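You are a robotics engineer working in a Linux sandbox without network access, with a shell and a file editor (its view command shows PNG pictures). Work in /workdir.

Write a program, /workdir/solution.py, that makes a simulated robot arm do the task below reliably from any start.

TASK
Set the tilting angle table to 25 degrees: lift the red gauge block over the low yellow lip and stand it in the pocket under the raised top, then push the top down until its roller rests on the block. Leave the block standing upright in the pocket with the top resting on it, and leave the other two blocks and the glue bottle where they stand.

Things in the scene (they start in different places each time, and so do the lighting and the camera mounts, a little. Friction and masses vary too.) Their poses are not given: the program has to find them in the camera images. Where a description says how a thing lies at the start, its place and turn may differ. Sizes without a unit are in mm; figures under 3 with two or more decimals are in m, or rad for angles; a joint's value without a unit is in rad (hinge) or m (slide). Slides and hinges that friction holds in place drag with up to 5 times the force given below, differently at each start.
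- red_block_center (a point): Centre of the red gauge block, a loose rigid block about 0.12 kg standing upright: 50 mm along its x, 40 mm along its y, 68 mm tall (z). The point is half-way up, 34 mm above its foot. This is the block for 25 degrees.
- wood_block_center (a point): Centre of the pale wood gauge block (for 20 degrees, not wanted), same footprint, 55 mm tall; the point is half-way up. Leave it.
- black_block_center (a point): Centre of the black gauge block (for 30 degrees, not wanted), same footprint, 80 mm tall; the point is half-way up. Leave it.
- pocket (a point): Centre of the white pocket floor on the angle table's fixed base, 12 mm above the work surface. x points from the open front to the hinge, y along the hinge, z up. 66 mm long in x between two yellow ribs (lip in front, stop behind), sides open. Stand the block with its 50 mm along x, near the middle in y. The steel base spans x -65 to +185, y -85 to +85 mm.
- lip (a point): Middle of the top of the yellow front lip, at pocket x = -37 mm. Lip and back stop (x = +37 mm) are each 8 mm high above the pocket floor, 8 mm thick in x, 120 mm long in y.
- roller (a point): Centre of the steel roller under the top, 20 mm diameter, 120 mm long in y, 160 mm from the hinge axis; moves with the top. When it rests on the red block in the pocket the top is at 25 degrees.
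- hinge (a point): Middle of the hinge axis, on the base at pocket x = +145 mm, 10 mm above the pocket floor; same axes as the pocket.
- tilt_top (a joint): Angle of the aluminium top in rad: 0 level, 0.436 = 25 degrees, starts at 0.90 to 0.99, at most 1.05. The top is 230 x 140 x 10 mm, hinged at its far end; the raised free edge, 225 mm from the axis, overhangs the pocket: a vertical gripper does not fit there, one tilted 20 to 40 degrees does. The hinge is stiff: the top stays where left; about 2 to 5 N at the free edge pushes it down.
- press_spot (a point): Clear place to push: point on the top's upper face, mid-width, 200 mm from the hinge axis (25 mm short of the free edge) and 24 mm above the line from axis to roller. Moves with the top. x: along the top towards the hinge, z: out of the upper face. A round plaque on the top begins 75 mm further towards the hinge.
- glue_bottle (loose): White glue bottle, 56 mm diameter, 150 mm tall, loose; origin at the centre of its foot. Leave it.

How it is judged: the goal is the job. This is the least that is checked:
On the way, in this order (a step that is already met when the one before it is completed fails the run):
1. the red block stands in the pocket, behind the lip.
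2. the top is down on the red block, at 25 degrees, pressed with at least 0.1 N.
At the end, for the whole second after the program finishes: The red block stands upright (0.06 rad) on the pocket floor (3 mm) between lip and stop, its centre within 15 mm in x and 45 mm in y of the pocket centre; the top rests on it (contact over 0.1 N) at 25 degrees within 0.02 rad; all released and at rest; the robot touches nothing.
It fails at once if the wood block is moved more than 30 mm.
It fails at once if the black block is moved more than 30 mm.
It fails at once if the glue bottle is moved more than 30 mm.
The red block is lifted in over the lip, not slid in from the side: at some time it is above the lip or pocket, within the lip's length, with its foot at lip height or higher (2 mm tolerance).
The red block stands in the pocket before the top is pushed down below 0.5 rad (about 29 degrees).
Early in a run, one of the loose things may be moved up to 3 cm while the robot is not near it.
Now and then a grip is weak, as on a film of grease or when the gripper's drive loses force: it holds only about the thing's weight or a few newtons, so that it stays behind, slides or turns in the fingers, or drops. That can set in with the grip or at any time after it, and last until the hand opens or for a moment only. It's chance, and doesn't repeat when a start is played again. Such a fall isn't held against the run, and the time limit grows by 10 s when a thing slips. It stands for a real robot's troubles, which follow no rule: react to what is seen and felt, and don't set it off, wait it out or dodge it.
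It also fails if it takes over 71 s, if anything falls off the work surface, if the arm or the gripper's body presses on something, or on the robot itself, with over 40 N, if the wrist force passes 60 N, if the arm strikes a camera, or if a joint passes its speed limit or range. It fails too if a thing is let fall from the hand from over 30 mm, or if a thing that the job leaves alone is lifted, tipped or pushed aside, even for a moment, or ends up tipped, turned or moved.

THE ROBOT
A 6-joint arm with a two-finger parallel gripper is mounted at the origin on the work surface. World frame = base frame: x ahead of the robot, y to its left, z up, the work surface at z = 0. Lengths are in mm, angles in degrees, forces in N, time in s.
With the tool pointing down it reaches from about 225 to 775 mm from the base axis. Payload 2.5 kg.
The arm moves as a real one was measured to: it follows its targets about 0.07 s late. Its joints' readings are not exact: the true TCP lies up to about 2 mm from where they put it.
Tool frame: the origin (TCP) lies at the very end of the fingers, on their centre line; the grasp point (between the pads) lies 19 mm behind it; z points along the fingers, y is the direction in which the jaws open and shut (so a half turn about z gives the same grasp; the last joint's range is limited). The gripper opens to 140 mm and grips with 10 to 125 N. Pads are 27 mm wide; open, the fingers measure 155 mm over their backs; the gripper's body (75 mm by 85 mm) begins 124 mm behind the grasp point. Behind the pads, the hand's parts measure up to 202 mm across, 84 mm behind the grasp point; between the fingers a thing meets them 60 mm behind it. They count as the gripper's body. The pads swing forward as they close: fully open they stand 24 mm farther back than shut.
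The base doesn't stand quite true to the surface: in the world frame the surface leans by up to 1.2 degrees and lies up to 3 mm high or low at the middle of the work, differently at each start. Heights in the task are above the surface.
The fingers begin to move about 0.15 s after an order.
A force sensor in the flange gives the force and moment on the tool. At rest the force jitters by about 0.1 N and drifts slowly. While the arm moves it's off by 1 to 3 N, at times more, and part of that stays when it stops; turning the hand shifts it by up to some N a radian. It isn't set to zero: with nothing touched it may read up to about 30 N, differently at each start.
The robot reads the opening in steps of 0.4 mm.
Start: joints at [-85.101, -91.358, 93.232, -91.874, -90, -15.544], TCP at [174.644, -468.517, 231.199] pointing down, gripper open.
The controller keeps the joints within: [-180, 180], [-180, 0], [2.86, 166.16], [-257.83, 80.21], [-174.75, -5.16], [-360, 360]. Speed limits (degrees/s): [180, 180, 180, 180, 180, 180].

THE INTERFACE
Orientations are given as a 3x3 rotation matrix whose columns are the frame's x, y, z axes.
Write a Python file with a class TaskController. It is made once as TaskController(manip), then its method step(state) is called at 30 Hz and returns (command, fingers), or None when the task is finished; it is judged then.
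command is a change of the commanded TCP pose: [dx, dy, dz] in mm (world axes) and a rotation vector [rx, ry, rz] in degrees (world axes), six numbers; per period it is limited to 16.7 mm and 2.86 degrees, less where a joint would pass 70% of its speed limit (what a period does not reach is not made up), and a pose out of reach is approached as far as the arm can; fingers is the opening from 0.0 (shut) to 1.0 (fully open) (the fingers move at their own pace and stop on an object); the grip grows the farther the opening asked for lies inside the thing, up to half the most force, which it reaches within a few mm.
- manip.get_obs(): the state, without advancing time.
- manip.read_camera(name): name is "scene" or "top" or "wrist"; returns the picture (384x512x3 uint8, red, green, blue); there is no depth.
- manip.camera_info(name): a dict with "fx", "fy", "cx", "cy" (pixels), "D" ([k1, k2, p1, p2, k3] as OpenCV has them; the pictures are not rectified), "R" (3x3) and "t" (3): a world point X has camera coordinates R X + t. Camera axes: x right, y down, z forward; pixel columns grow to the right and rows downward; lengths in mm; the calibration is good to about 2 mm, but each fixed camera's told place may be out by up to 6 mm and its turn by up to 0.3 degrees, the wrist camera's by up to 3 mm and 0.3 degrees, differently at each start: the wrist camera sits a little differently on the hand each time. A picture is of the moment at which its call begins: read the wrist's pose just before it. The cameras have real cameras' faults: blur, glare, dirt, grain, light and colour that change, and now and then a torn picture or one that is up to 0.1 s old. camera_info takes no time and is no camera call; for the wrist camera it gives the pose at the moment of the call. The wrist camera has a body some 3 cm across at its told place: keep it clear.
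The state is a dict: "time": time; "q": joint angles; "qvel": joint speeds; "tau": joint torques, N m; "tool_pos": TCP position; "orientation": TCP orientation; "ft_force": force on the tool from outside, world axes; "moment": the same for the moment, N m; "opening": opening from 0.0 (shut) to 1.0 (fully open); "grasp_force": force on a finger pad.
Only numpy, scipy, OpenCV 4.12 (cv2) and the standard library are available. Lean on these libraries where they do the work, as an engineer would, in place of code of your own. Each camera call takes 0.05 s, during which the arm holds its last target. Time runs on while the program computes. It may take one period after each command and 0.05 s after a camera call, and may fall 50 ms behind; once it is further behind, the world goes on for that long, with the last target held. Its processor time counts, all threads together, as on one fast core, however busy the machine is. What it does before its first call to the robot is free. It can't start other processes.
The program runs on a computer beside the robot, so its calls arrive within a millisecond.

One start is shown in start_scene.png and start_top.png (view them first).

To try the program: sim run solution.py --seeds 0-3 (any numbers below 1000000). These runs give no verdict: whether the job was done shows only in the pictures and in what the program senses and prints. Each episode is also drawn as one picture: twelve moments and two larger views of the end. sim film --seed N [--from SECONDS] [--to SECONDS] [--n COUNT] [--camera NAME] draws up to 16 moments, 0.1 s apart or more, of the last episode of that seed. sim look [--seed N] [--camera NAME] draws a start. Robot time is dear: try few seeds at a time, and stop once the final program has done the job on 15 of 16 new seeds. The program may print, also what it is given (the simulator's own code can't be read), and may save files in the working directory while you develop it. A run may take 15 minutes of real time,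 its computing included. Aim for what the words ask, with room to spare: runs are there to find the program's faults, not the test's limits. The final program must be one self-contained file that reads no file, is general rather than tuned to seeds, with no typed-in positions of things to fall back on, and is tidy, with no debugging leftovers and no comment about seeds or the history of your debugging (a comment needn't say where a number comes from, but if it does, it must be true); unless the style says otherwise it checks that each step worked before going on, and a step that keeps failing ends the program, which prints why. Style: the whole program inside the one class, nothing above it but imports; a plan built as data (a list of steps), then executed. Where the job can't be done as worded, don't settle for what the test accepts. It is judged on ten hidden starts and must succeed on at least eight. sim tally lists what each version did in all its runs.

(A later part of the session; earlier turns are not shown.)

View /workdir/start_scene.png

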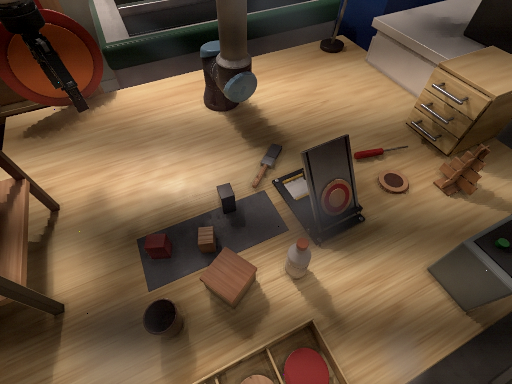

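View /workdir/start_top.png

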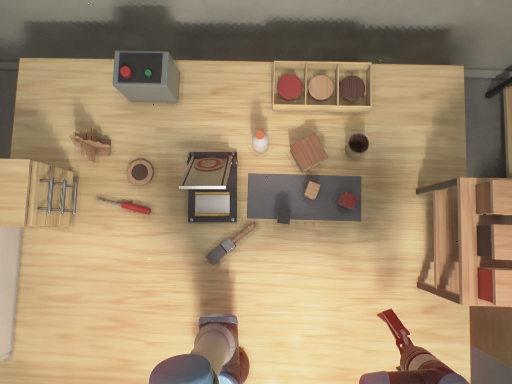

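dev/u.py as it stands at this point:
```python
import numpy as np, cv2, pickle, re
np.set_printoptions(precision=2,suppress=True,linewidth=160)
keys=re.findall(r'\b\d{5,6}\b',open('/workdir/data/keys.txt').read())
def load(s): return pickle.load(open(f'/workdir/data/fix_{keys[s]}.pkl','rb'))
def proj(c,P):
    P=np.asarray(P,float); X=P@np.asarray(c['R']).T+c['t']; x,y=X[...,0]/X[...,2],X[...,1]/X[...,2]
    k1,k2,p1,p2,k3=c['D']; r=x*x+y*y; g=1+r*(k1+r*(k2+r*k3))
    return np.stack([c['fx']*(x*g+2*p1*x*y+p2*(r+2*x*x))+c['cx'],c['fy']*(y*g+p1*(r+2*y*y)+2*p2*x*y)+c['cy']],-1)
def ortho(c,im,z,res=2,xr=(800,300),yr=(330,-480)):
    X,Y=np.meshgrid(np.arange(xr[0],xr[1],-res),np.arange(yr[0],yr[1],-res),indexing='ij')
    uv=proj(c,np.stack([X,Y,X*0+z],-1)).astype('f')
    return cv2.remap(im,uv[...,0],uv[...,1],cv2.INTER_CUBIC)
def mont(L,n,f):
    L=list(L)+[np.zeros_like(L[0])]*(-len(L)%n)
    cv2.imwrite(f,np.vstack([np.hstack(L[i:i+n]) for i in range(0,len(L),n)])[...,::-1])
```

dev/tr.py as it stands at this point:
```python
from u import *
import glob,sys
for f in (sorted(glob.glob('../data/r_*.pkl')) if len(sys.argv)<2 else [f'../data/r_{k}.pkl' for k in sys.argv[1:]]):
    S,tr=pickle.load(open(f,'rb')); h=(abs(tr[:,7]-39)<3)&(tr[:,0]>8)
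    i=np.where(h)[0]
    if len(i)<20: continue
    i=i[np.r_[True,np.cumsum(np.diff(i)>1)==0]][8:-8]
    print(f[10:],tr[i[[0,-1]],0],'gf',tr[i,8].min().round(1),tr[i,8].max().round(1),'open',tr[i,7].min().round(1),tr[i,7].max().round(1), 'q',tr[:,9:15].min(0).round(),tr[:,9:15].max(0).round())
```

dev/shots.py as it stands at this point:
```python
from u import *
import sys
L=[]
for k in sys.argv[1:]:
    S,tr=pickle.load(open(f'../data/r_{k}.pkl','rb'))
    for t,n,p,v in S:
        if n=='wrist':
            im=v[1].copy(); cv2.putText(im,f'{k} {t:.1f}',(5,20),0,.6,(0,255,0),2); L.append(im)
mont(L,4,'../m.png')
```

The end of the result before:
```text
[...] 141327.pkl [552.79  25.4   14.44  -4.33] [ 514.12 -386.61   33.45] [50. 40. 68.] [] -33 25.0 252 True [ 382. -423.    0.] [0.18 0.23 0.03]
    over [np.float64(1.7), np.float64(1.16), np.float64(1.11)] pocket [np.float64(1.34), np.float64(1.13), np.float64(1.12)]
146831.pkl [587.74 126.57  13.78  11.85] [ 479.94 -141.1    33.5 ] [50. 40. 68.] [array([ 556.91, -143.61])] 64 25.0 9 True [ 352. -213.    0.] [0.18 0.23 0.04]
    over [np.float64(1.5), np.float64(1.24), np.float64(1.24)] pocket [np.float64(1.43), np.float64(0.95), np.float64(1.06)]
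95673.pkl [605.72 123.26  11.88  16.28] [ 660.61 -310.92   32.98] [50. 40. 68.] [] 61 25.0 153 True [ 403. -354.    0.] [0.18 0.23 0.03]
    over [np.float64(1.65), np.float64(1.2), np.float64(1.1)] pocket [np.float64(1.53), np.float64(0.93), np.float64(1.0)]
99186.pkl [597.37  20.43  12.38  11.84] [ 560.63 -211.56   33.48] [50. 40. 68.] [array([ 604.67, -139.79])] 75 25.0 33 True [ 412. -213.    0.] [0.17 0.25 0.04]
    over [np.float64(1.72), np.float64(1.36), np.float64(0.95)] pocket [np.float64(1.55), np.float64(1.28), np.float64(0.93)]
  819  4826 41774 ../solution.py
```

```bash
cd /workdir; python3 dev/mk.py; sim run dev/run.py --seeds 6,8; python3 dev/mk.py 3.0; sim run dev/run.py --seeds 1,3,9
```

```text
seed 6: stopped at 7.68 s: the program stopped with an error, or used up its computing time (7.68 s, 0.48 s of it while the program computed)
  peaks (forces smoothed over 0.04 s; joint_speed as a share of its limit): {'wrist_N': 1.58, 'joint_speed': 0.27}
  printed:
    Traceback (most recent call last):
    numpy._core._exceptions._UFuncOutputCastingError: Cannot cast ufunc 'multiply' output from dtype('float64') to dtype('bool') with casting rule 'same_kind'
    
    During handling of the above exception, another exception occurred:
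    
    Traceback (most recent call last):
      File "/workdir/dev/run.py", line 850, in step
        r=super().step(st); s._tr.append(np.r_[st['time'],st['tool_pos'],st['ft_force'],st['opening']*140,st['grasp_force'],st['q'],st['moment']])
      File "/workdir/dev/run.py", line 73, in step
        command = next(self.commands, None)
      File "/workdir/dev/run.py", line 85, in execute
        fault = yield from action()
                ^^^^^^^^^^^^^^^^^^^
      File "/workdir/dev/run.py", line 147, in find_block
        self.grasp = self.choose_grasp()
                     ~~~~~~~~~~~~~~~~~^^
      File "/workdir/dev/run.py", line 836, in w
        r=f(*a); print('      ',n,_f(r)); return r
                                  ~~^^^
      File "/workdir/dev/run.py", line 828, in _f
        if isinstance(b,SimpleNamespace): return ' '.join(f'{k}={np.round(v,2)}' for k,v in vars(b).items())
                                                 ~~~~~~~~^^^^^^^^^^^^^^^^^^^^^^^^^^^^^^^^^^^^^^^^^^^^^^^^^^^
      File "/workdir/dev/run.py", line 828, in <genexpr>
        if isinstance(b,SimpleNamespace): return ' '.join(f'{k}={np.round(v,2)}' for k,v in vars(b).items())
                                                                 ~~~~~~~~^^^^^
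    numpy._core._exceptions._UFuncOutputCastingError: Cannot cast ufunc 'multiply' output from dtype('float64') to dtype('bool') with casting rule 'same_kind'
    key 133002
      0.0 s  survey bench: ok
           fit_pocket [552.9 168.1  16.9   1.6]
      6.1 s  measure pocket: ok
           identify_block centre=[ 701.3 -159.3   33.5] yaw=82.28 size=[50. 40. 68.] quality=1.43
           spot_neighbours []
seed 8: stopped at 7.38 s: the program stopped with an error, or used up its computing time (7.38 s, 0.48 s of it while the program computed)
  peaks (forces smoothed over 0.04 s; joint_speed as a share of its limit): {'wrist_N': 1.52, 'joint_speed': 0.27}
  printed:
    Traceback (most recent call last):
    numpy._core._exceptions._UFuncOutputCastingError: Cannot cast ufunc 'multiply' output from dtype('float64') to dtype('bool') with casting rule 'same_kind'
    
    During handling of the above exception, another exception occurred:
    
    Traceback (most recent call last):
      File "/workdir/dev/run.py", line 850, in step
        r=super().step(st); s._tr.append(np.r_[st['time'],st['tool_pos'],st['ft_force'],st['opening']*140,st['grasp_force'],st['q'],st['moment']])
      File "/workdir/dev/run.py", line 73, in step
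        command = next(self.commands, None)
      File "/workdir/dev/run.py", line 85, in execute
        fault = yield from action()
                ^^^^^^^^^^^^^^^^^^^
      File "/workdir/dev/run.py", line 147, in find_block
        self.grasp = self.choose_grasp()
                     ~~~~~~~~~~~~~~~~~^^
      File "/workdir/dev/run.py", line 836, in w
        r=f(*a); print('      ',n,_f(r)); return r
                                  ~~^^^
      File "/workdir/dev/run.py", line 828, in _f
        if isinstance(b,SimpleNamespace): return ' '.join(f'{k}={np.round(v,2)}' for k,v in vars(b).items())
                                                 ~~~~~~~~^^^^^^^^^^^^^^^^^^^^^^^^^^^^^^^^^^^^^^^^^^^^^^^^^^^
      File "/workdir/dev/run.py", line 828, in <genexpr>
        if isinstance(b,SimpleNamespace): return ' '.join(f'{k}={np.round(v,2)}' for k,v in vars(b).items())
                                                                 ~~~~~~~~^^^^^
    numpy._core._exceptions._UFuncOutputCastingError: Cannot cast ufunc 'multiply' output from dtype('float64') to dtype('bool') with casting rule 'same_kind'
    key 146831
      0.0 s  survey bench: ok
           fit_pocket [588.  126.6  13.2  11.9]
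      6.0 s  measure pocket: ok
           identify_block centre=[ 480.2 -140.1   34.3] yaw=63.88 size=[50. 40. 68.] quality=1.56
           spot_neighbours ['centre=[ 556.9 -143.8   40. ] yaw=165.0 size=[50. 40. 80.]']
seed 6 drawn, picture: /workdir/pics/film_35_6.png
seed 8 drawn, picture: /workdir/pics/film_35_8.png
2 run
seed 1: stopped at 7.85 s: the program stopped with an error, or used up its computing time (7.85 s, 0.48 s of it while the program computed)
  peaks (forces smoothed over 0.04 s; joint_speed as a share of its limit): {'wrist_N': 1.53, 'joint_speed': 0.27}
  printed:
    Traceback (most recent call last):
    numpy._core._exceptions._UFuncOutputCastingError: Cannot cast ufunc 'multiply' output from dtype('float64') to dtype('bool') with casting rule 'same_kind'
    
    During handling of the above exception, another exception occurred:
    
    Traceback (most recent call last):
      File "/workdir/dev/run.py", line 850, in step
        r=super().step(st); s._tr.append(np.r_[st['time'],st['tool_pos'],st['ft_force'],st['opening']*140,st['grasp_force'],st['q'],st['moment']])
      File "/workdir/dev/run.py", line 73, in step
        command = next(self.commands, None)
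      File "/workdir/dev/run.py", line 85, in execute
        fault = yield from action()
                ^^^^^^^^^^^^^^^^^^^
      File "/workdir/dev/run.py", line 147, in find_block
        self.grasp = self.choose_grasp()
                     ~~~~~~~~~~~~~~~~~^^
      File "/workdir/dev/run.py", line 836, in w
        r=f(*a); print('      ',n,_f(r)); return r
                                  ~~^^^
      File "/workdir/dev/run.py", line 828, in _f
        if isinstance(b,SimpleNamespace): return ' '.join(f'{k}={np.round(v,2)}' for k,v in vars(b).items())
                                                 ~~~~~~~~^^^^^^^^^^^^^^^^^^^^^^^^^^^^^^^^^^^^^^^^^^^^^^^^^^^
      File "/workdir/dev/run.py", line 828, in <genexpr>
        if isinstance(b,SimpleNamespace): return ' '.join(f'{k}={np.round(v,2)}' for k,v in vars(b).items())
                                                                 ~~~~~~~~^^^^^
    numpy._core._exceptions._UFuncOutputCastingError: Cannot cast ufunc 'multiply' output from dtype('float64') to dtype('bool') with casting rule 'same_kind'
    key 95673
      0.0 s  survey bench: ok
           fit_pocket [605.8 123.3  11.9  16.3]
      6.1 s  measure pocket: ok
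           identify_block centre=[ 660.5 -310.8   33.2] yaw=60.44 size=[50. 40. 68.] quality=1.64
           spot_neighbours []
seed 3: stopped at 8.01 s: the program stopped with an error, or used up its computing time (8.01 s, 0.47 s of it while the program computed)
  peaks (forces smoothed over 0.04 s; joint_speed as a share of its limit): {'wrist_N': 1.53, 'joint_speed': 0.27}
  printed:
    Traceback (most recent call last):
    numpy._core._exceptions._UFuncOutputCastingError: Cannot cast ufunc 'multiply' output from dtype('float64') to dtype('bool') with casting rule 'same_kind'
    
    During handling of the above exception, another exception occurred:
    
    Traceback (most recent call last):
      File "/workdir/dev/run.py", line 850, in step
        r=super().step(st); s._tr.append(np.r_[st['time'],st['tool_pos'],st['ft_force'],st['opening']*140,st['grasp_force'],st['q'],st['moment']])
      File "/workdir/dev/run.py", line 73, in step
        command = next(self.commands, None)
      File "/workdir/dev/run.py", line 85, in execute
        fault = yield from action()
                ^^^^^^^^^^^^^^^^^^^
      File "/workdir/dev/run.py", line 147, in find_block
        self.grasp = self.choose_grasp()
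                     ~~~~~~~~~~~~~~~~~^^
      File "/workdir/dev/run.py", line 836, in w
        r=f(*a); print('      ',n,_f(r)); return r
                                  ~~^^^
      File "/workdir/dev/run.py", line 828, in _f
        if isinstance(b,SimpleNamespace): return ' '.join(f'{k}={np.round(v,2)}' for k,v in vars(b).items())
                                                 ~~~~~~~~^^^^^^^^^^^^^^^^^^^^^^^^^^^^^^^^^^^^^^^^^^^^^^^^^^^
      File "/workdir/dev/run.py", line 828, in <genexpr>
        if isinstance(b,SimpleNamespace): return ' '.join(f'{k}={np.round(v,2)}' for k,v in vars(b).items())
                                                                 ~~~~~~~~^^^^^
    numpy._core._exceptions._UFuncOutputCastingError: Cannot cast ufunc 'multiply' output from dtype('float64') to dtype('bool') with casting rule 'same_kind'
    key 109665
      0.0 s  survey bench: ok
           fit_pocket [566.4 152.6  13.5   6.7]
      6.1 s  measure pocket: ok
           identify_block centre=[ 637.8 -325.1   33.5] yaw=108.47 size=[50. 40. 68.] quality=1.65
           spot_neighbours ['centre=[ 570.4 -247.4   40. ] yaw=15.0 size=[50. 40. 80.]']
seed 9: stopped at 6.93 s: the program stopped with an error, or used up its computing time (6.93 s, 0.47 s of it while the program computed)
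  peaks (forces smoothed over 0.04 s; joint_speed as a share of its limit): {'wrist_N': 1.52, 'joint_speed': 0.27}
  printed:
    Traceback (most recent call last):
    numpy._core._exceptions._UFuncOutputCastingError: Cannot cast ufunc 'multiply' output from dtype('float64') to dtype('bool') with casting rule 'same_kind'
    
    During handling of the above exception, another exception occurred:
    
    Traceback (most recent call last):
      File "/workdir/dev/run.py", line 850, in step
        r=super().step(st); s._tr.append(np.r_[st['time'],st['tool_pos'],st['ft_force'],st['opening']*140,st['grasp_force'],st['q'],st['moment']])
      File "/workdir/dev/run.py", line 73, in step
        command = next(self.commands, None)
      File "/workdir/dev/run.py", line 85, in execute
        fault = yield from action()
                ^^^^^^^^^^^^^^^^^^^
      File "/workdir/dev/run.py", line 147, in find_block
        self.grasp = self.choose_grasp()
                     ~~~~~~~~~~~~~~~~~^^
      File "/workdir/dev/run.py", line 836, in w
        r=f(*a); print('      ',n,_f(r)); return r
                                  ~~^^^
      File "/workdir/dev/run.py", line 828, in _f
        if isinstance(b,SimpleNamespace): return ' '.join(f'{k}={np.round(v,2)}' for k,v in vars(b).items())
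                                                 ~~~~~~~~^^^^^^^^^^^^^^^^^^^^^^^^^^^^^^^^^^^^^^^^^^^^^^^^^^^
      File "/workdir/dev/run.py", line 828, in <genexpr>
        if isinstance(b,SimpleNamespace): return ' '.join(f'{k}={np.round(v,2)}' for k,v in vars(b).items())
                                                                 ~~~~~~~~^^^^^
    numpy._core._exceptions._UFuncOutputCastingError: Cannot cast ufunc 'multiply' output from dtype('float64') to dtype('bool') with casting rule 'same_kind'
    key 99186
      0.0 s  survey bench: ok
           fit_pocket [597.3  20.4  12.4  11.8]
      5.7 s  measure pocket: ok
           identify_block centre=[ 560.7 -211.5   33.4] yaw=74.58 size=[50. 40. 68.] quality=1.72
           spot_neighbours ['centre=[ 604.7 -139.7   40. ] yaw=142.5 size=[50. 40. 80.]']
seed 1 drawn, picture: /workdir/pics/film_38_1.png
seed 3 drawn, picture: /workdir/pics/film_38_3.png
seed 9 drawn, picture: /workdir/pics/film_38_9.png
3 run
```

```bash
cd /workdir; sed -i 's/np.round(v,2)/np.round(v*1.0,2)/' dev/mk.py; python3 dev/mk.py; sim run dev/run.py --seeds 6,8 2>&1 | cut -c1-200 | tail -70
```

```text
seed 6: ran (35.32 s, 1.0 s of it while the program computed)
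  peaks (forces smoothed over 0.04 s; joint_speed as a share of its limit): {'wrist_N': 15.09, 'joint_speed': 0.58}
  printed:
    key 133002
      0.0 s  survey bench: ok
           fit_pocket [552.9 168.1  16.8   1.5]
      6.1 s  measure pocket: ok
           identify_block centre=[ 701.2 -159.3   33.5] yaw=82.32 size=[50. 40. 68.] quality=1.43
           spot_neighbours []
           choose_grasp heading=82.32 tilt=35.0 size=[50. 40. 68.] room=11.6 merit=102.17 final=1.0 turn=0.0
      7.5 s  find block: ok
      7.5 s  free block: ok
           confirm_block centre=[ 702.1 -161.3   32.3] yaw=84.29 size=[50. 40. 68.] quality=1.4
           confirm_block centre=[ 702.6 -162.    31.6] yaw=83.25 size=[50. 40. 68.] quality=1.46
           slip [ 0.1  0.  -0.4] 0.64
     15.3 s  pick block: ok
           route room 63
     20.6 s  carry block: ok
           creep -4.092
     25.5 s  seat block: ok
           identify_block centre=[553.5 168.6  48.5] yaw=1.74 size=[50. 40. 68.] quality=1.58
     25.7 s  check block: ok
           creep 0.432
     34.0 s  press top: ok
    done: the top rests on the red block
seed 8: ran (33.53 s, 1.08 s of it while the program computed)
  peaks (forces smoothed over 0.04 s; joint_speed as a share of its limit): {'wrist_N': 14.8, 'joint_speed': 0.56}
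  printed:
    key 146831
      0.0 s  survey bench: ok
           fit_pocket [588.1 126.6  13.2  12. ]
      6.0 s  measure pocket: ok
           identify_block centre=[ 480.2 -140.1   34.3] yaw=63.93 size=[50. 40. 68.] quality=1.54
           spot_neighbours ['centre=[ 556.9 -143.9   40. ] yaw=165.0 size=[50. 40. 80.]']
           choose_grasp heading=63.93 tilt=25.0 size=[50. 40. 68.] room=9.45 merit=102.89 final=1.0 turn=0.0
      7.2 s  find block: ok
      7.2 s  free block: ok
           confirm_block centre=[ 479.3 -143.6   32.9] yaw=64.24 size=[50. 40. 68.] quality=1.75
           confirm_block centre=[ 480.1 -144.    31.7] yaw=64.24 size=[50. 40. 68.] quality=1.55
           slip [-0.2  0.1 -0.5] 0.9
     14.6 s  pick block: ok
           route room 58
     18.7 s  carry block: ok
           creep -3.662
     23.6 s  seat block: ok
           identify_block centre=[587.7 128.2  45.4] yaw=11.13 size=[50. 40. 68.] quality=1.51
     23.9 s  check block: ok
           creep 0.425
     32.2 s  press top: ok
    done: the top rests on the red block
seed 6 drawn, picture: /workdir/pics/film_40_6.png
seed 8 drawn, picture: /workdir/pics/film_40_8.png
2 run
```

```bash
cd /workdir; (cd dev; python3 shots.py 133002 146831); python3 dev/mk.py 2.6; sim run dev/run.py --seeds 1,3,9 2>&1 | cut -c1-200 | tail -130
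```

View /workdir/m.png

```text
     20.6 s  find block: the red block is not under the wrist camera
           identify_block centre=[497.   51.   20.1] yaw=80.44 size=[68. 50. 40.] quality=2.09
           spot_neighbours []
           choose_grasp heading=80.44 tilt=45.0 size=[68. 50. 40.] room=96.0 merit=114.08 final=0.0 turn=90.0
     26.6 s  find block: ok
           confirm_block centre=[497.3  47.4  17.9] yaw=80.52 size=[68. 50. 40.] quality=2.13
           confirm_block centre=[497.9  47.5  16.1] yaw=80.65 size=[68. 50. 40.] quality=1.77
           slip [-0.9 -0.4  0. ] 0.64
           clear_spot [409.  48.   0.]
           route room 109
           creep 5.81
           identify_block centre=[407.   54.2  34.1] yaw=170.29 size=[50. 40. 68.] quality=1.67
           spot_neighbours []
           choose_grasp heading=-9.71 tilt=25.0 size=[50. 40. 68.] room=200.11 merit=119.22 final=1.0 turn=0.0
     45.9 s  free block: ok
           confirm_block centre=[408.3  55.   33.3] yaw=-9.13 size=[50. 40. 68.] quality=1.68
           confirm_block centre=[408.4  54.8  33.5] yaw=-9.53 size=[50. 40. 68.] quality=1.61
           slip [-0.4  0.1 -0.4] 0.75
     52.0 s  pick block: ok
           route room 68
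     55.5 s  carry block: ok
           creep -4.092
     60.4 s  seat block: ok
           identify_block centre=[604.5 125.7  43.8] yaw=18.43 size=[50. 40. 68.] quality=1.47
     60.6 s  check block: ok
           creep 0.435
     68.8 s  press top: ok
    done: the top rests on the red block
seed 3: stopped at 71.00 s: out of time (71.0 s, 2.17 s of it while the program computed)
  peaks (forces smoothed over 0.04 s; joint_speed as a share of its limit): {'wrist_N': 20.68, 'joint_speed': 0.61}
  printed:
    key 109665
      0.0 s  survey bench: ok
           fit_pocket [566.4 152.6  13.3   6.7]
      6.1 s  measure pocket: ok
           identify_block centre=[ 637.7 -325.1   33.5] yaw=108.56 size=[50. 40. 68.] quality=1.65
           spot_neighbours ['centre=[ 570.3 -247.4   40. ] yaw=15.0 size=[50. 40. 80.]']
           choose_grasp heading=-71.44 tilt=25.0 size=[50. 40. 68.] room=39.54 merit=117.66 final=1.0 turn=0.0
      7.8 s  find block: ok
      7.8 s  free block: ok
           confirm_block centre=[ 640.2 -325.2   32.2] yaw=-72.73 size=[50. 40. 68.] quality=1.76
           confirm_block centre=[ 640.2 -325.5   32.4] yaw=-72.69 size=[50. 40. 68.] quality=1.56
           slip [-0.2  0.2 -0.2] 0.78
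     14.4 s  pick block: ok
           route room 47
     18.5 s  carry block: the block fell out of the hand
           identify_block None
     19.6 s  find block: the red block is not under the wrist camera
           identify_block centre=[491.4  22.4  24.3] yaw=14.08 size=[68. 40. 50.] quality=1.86
           spot_neighbours []
           choose_grasp heading=14.08 tilt=5.0 size=[68. 40. 50.] room=33.82 merit=23.78 final=0.0 turn=0.0
     25.4 s  find block: ok
           confirm_block centre=[491.9  21.4  22.9] yaw=13.96 size=[68. 40. 50.] quality=1.73
           confirm_block centre=[492.5  20.6  20. ] yaw=14.9 size=[68. 40. 50.] quality=1.9
           slip [-0.3  0.4 -0.3] 0.8
           clear_spot [ 403. -186.    0.]
           route room 111
           creep -5.818
           identify_block centre=[ 403.5 -183.3   24. ] yaw=13.6 size=[68. 40. 50.] quality=1.75
           spot_neighbours []
           choose_grasp heading=13.6 tilt=45.0 size=[68. 40. 50.] room=270.45 merit=115.79 final=0.0 turn=90.0
           confirm_block centre=[ 400.2 -184.6   22. ] yaw=13.4 size=[68. 40. 50.] quality=1.87
           confirm_block centre=[ 403.3 -184.7   19. ] yaw=12.88 size=[68. 40. 50.] quality=1.55
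           slip [ 0.1  0.2 -0.9] 0.67
           clear_spot [ 394. -189.    0.]
           route room 111
           creep -0.219
           identify_block centre=[ 388.4 -187.2   33.2] yaw=13.75 size=[50. 40. 68.] quality=1.43
           spot_neighbours []
           choose_grasp heading=13.75 tilt=25.0 size=[50. 40. 68.] room=288.84 merit=119.79 final=1.0 turn=0.0
     61.6 s  free block: ok
           confirm_block centre=[ 388.9 -188.    31.9] yaw=14.6 size=[50. 40. 68.] quality=1.48
           confirm_block centre=[ 388.1 -189.2   29.5] yaw=13.91 size=[50. 40. 68.] quality=1.41
           slip [-0.1  0.1 -2.4] 0.78
     68.1 s  pick block: ok
           route room 68
seed 9: stopped at 71.00 s: out of time (71.0 s, 2.45 s of it while the program computed)
  peaks (forces smoothed over 0.04 s; joint_speed as a share of its limit): {'wrist_N': 15.71, 'joint_speed': 0.53}
  printed:
    key 99186
      0.0 s  survey bench: ok
           fit_pocket [597.3  20.4  12.8  11.8]
      5.7 s  measure pocket: ok
           identify_block centre=[ 560.7 -211.5   33.4] yaw=74.62 size=[50. 40. 68.] quality=1.72
           spot_neighbours ['centre=[ 604.7 -139.7   40. ] yaw=142.5 size=[50. 40. 80.]']
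           choose_grasp heading=74.62 tilt=25.0 size=[50. 40. 68.] room=32.93 merit=118.12 final=1.0 turn=0.0
      6.8 s  find block: ok
      6.8 s  free block: ok
           confirm_block centre=[ 561.9 -211.    33.3] yaw=74.9 size=[50. 40. 68.] quality=1.71
           confirm_block centre=[ 562.1 -212.3   32. ] yaw=74.91 size=[50. 40. 68.] quality=1.67
           slip [-0.   0.3 -1.6] 0.78
     14.4 s  pick block: ok
           route room 52
     18.6 s  carry block: the block fell out of the hand
           identify_block centre=[467.3  -2.4  19.9] yaw=90.99 size=[68. 50. 40.] quality=1.93
           identify_block centre=[467.9  -2.2  20.1] yaw=90.9 size=[68. 50. 40.] quality=1.91
           spot_neighbours ['centre=[410.7 -21.3  40. ] yaw=52.5 size=[50. 40. 80.]']
           choose_grasp heading=0.9 tilt=5.0 size=[50. 68. 40.] room=9.0 merit=7.68 final=0.0 turn=0.0
     20.7 s  find block: ok
           confirm_block centre=[477.   -1.9  20.4] yaw=0.91 size=[50. 68. 40.] quality=1.8
           confirm_block centre=[477.7  -2.   20.5] yaw=-0.4 size=[50. 68. 40.] quality=1.81
           slip [-0.7  0.2 -1. ] 0.59
           clear_spot [412. 144.   0.]
           route room 53
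           creep -0.219
           identify_block centre=[402.8 143.3  20.1] yaw=90.15 size=[68. 50. 40.] quality=2.07
           spot_neighbours []
           choose_grasp heading=90.15 tilt=45.0 size=[68. 50. 40.] room=129.31 merit=113.65 final=0.0 turn=90.0
           confirm_block centre=[403.6 145.   19.3] yaw=89.71 size=[68. 50. 40.] quality=2.16
           confirm_block centre=[404.2 144.3  17.6] yaw=90.21 size=[68. 50. 40.] quality=1.7
           slip [ 0.9  1.9 -3.7] 0.51
           clear_spot [409. 153.   0.]
           route room 141
           creep -0.219
           identify_block centre=[409.1 153.2  33.5] yaw=-1.33 size=[50. 40. 68.] quality=1.59
           spot_neighbours []
           choose_grasp heading=-1.33 tilt=25.0 size=[50. 40. 68.] room=180.31 merit=119.61 final=1.0 turn=0.0
     56.0 s  free block: ok
           confirm_block centre=[408.6 153.3  32.9] yaw=0.18 size=[50. 40. 68.] quality=1.55
           confirm_block centre=[408.7 153.4  31.8] yaw=-0.75 size=[50. 40. 68.] quality=1.6
           slip [-0.4 -0.1 -0.5] 0.79
     62.1 s  pick block: ok
           route room 68
     65.8 s  carry block: ok
           creep -4.092
     70.7 s  seat block: ok
seed 1 drawn, picture: /workdir/pics/film_43_1.png
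seed 3 drawn, picture: /workdir/pics/film_43_3.png
seed 9 drawn, picture: /workdir/pics/film_43_9.png
3 run
```

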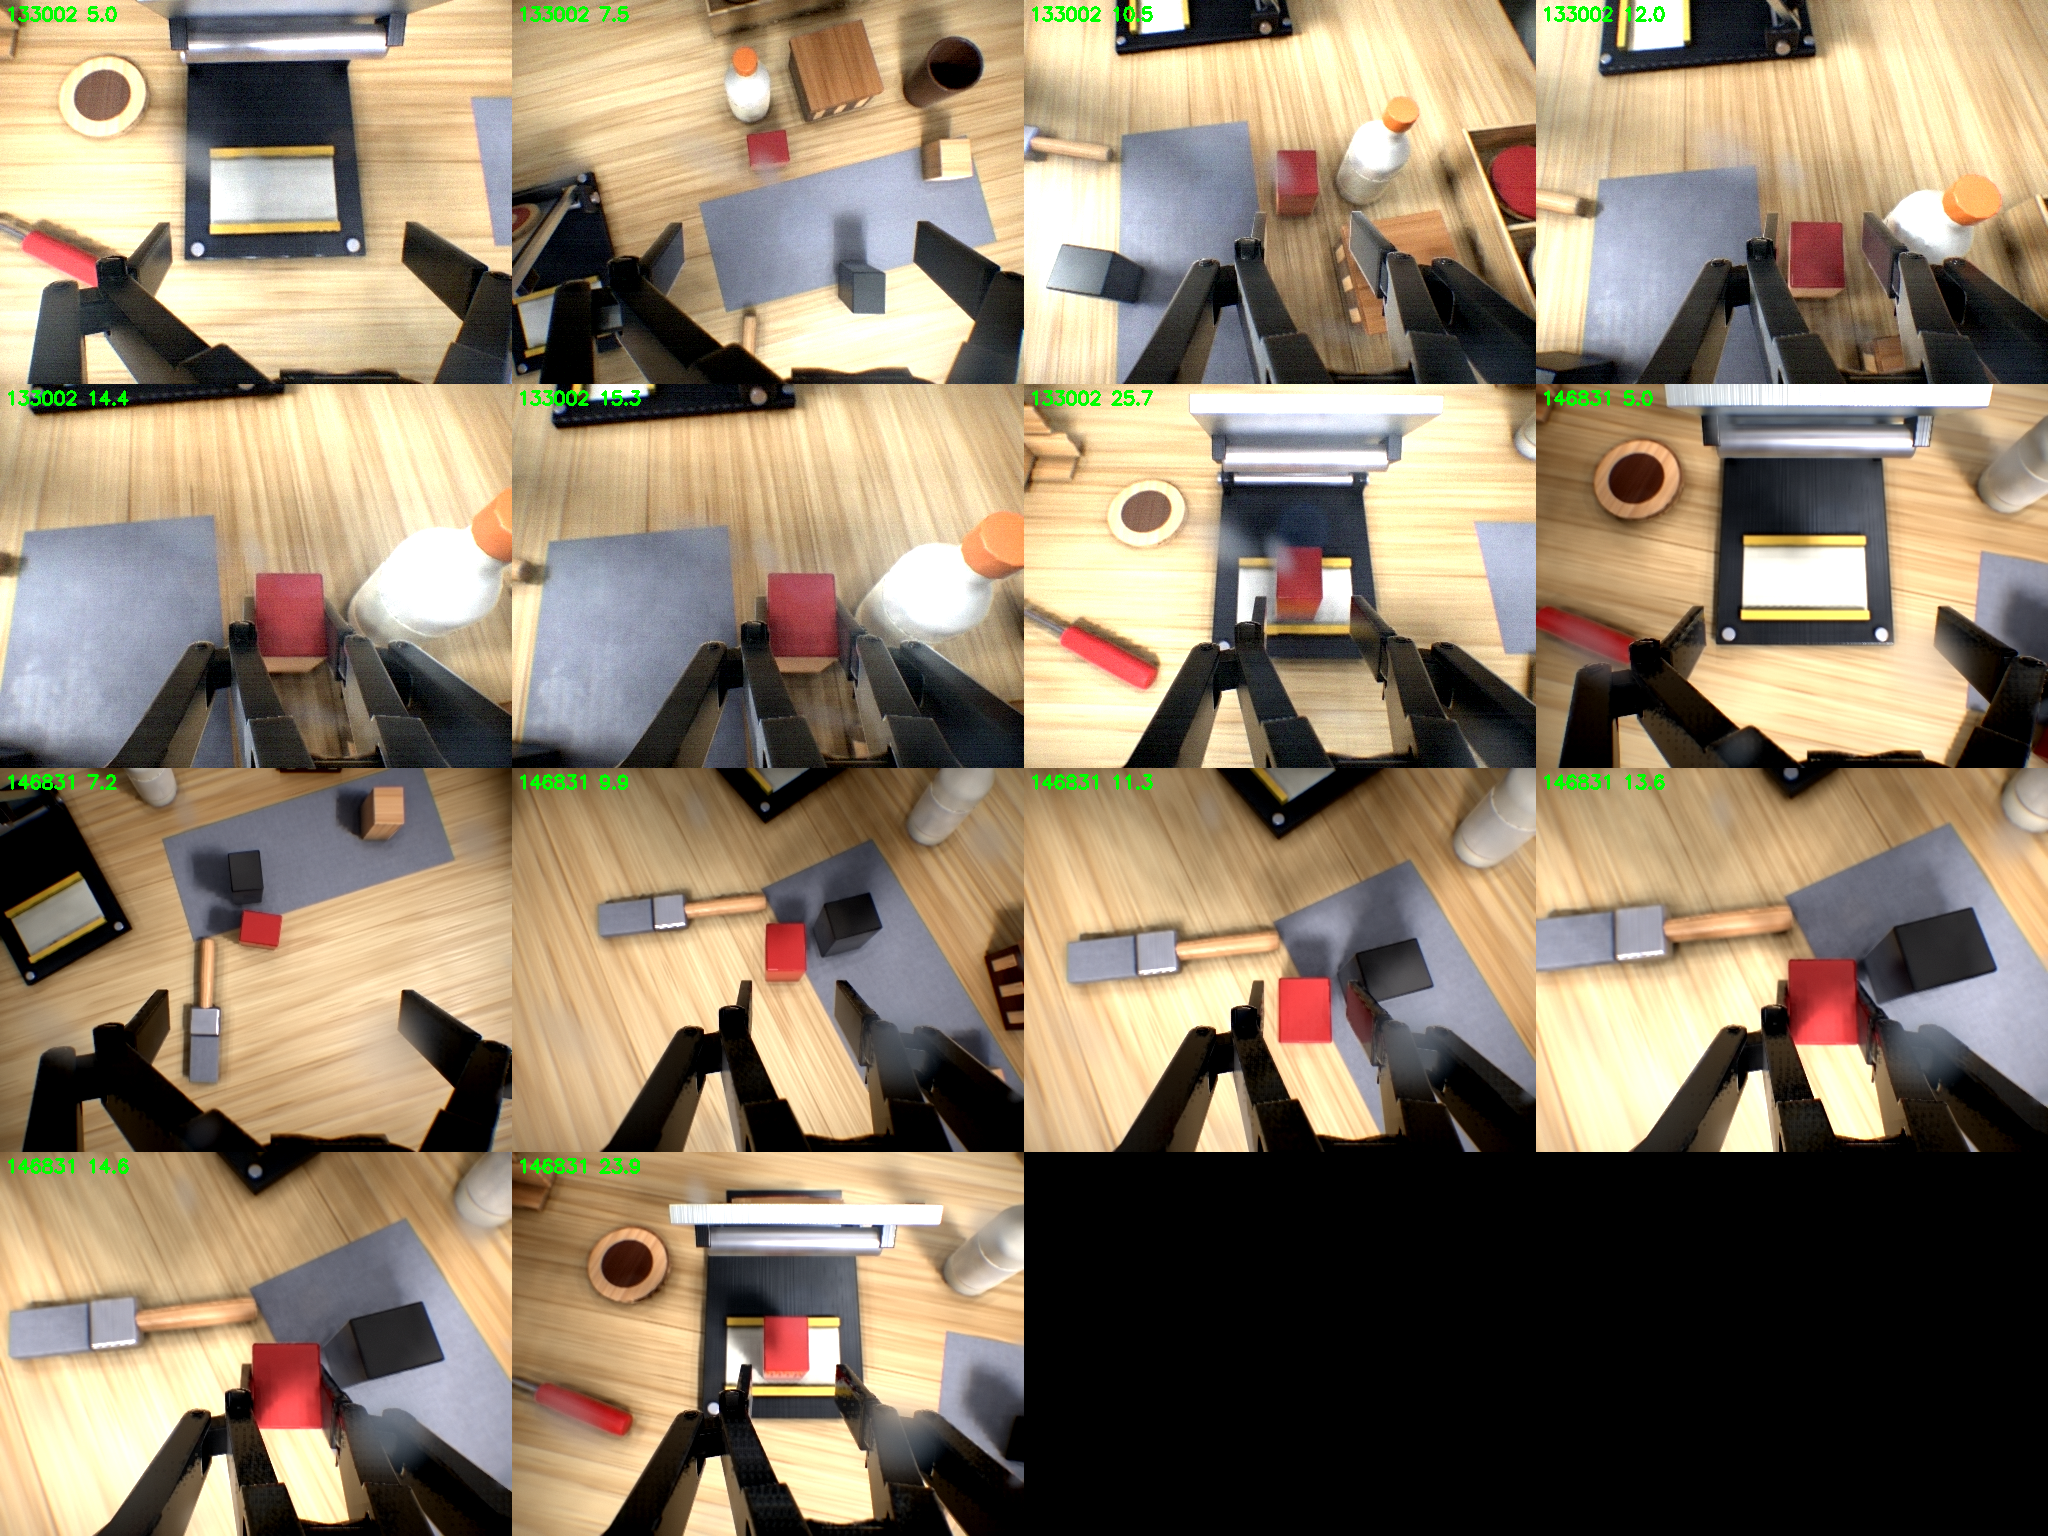

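```bash
cd /workdir/dev; python3 -c "
from u import *
L=[]
for k in (95673,109665,99186):
    S,tr=pickle.load(open(f'../data/r_{k}.pkl','rb'))
    for t,n,p,v in [s for s in S if s[0]>19 and s[1]=='wrist'][:8]:
        im=v[1].copy(); cv2.putText(im,f'{k} {t:.1f}',(5,20),0,.6,(0,255,0),2); L.append(im)
mont(L,4,'../m.png')
S,tr=pickle.load(open('../data/r_146831.pkl','rb')); i=np.where((tr[:,0]>21.9)&(tr[:,0]<22.9))[0]; print(tr[i][:,[0,3,4,5,6,7]])
"
```

View /workdir/m.png

```text
[[21.93 48.7   3.79  0.27  4.42 38.48]
 [21.97 48.27  4.06  0.08  4.32 38.48]
 [22.   47.84  4.23  0.65  4.39 38.48]
 [22.03 47.41  4.1   0.43  4.42 38.48]
 [22.07 46.98  4.16  0.42  4.19 38.48]
 [22.1  46.54  3.62  0.46  4.46 38.48]
 [22.13 46.11  3.59  0.35  4.39 38.48]
 [22.17 45.69  3.78  0.04  4.69 38.48]
 [22.2  45.26  3.85  0.02  4.62 38.48]
 [22.23 44.83  3.55  0.55  4.55 38.48]
 [22.27 44.39  3.59  0.7   4.37 38.48]
 [22.3  43.98  2.49  1.14  9.55 38.48]
 [22.33 43.92  3.07  0.74 11.04 38.48]
 [22.37 43.91  3.19  0.69 11.23 38.48]
 [22.4  43.92  3.15  0.78 11.14 38.48]
 [22.43 43.92  3.22  0.92 10.88 38.48]
 [22.47 43.83  4.    1.23  4.44 40.77]
 [22.5  43.48  4.39  0.74  4.66 48.39]
 [22.53 43.34  4.12  0.81  4.94 54.1 ]
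 [22.57 43.3   4.3   0.81  5.06 54.86]
 [22.6  43.28  4.33  0.75  5.06 54.86]
 [22.63 43.27  4.49  0.74  4.98 54.86]
 [22.67 43.28  4.41  0.76  4.97 54.86]
 [22.7  43.27  4.38  0.58  4.83 54.86]
 [22.73 43.28  4.35  0.6   4.9  54.86]
 [22.77 43.39  4.68  0.55  4.53 54.86]
 [22.8  43.9   4.67  0.26  4.44 54.86]
 [22.83 44.99  4.29  0.36  3.88 54.86]
 [22.87 46.73  4.69  0.46  3.63 54.86]]
```

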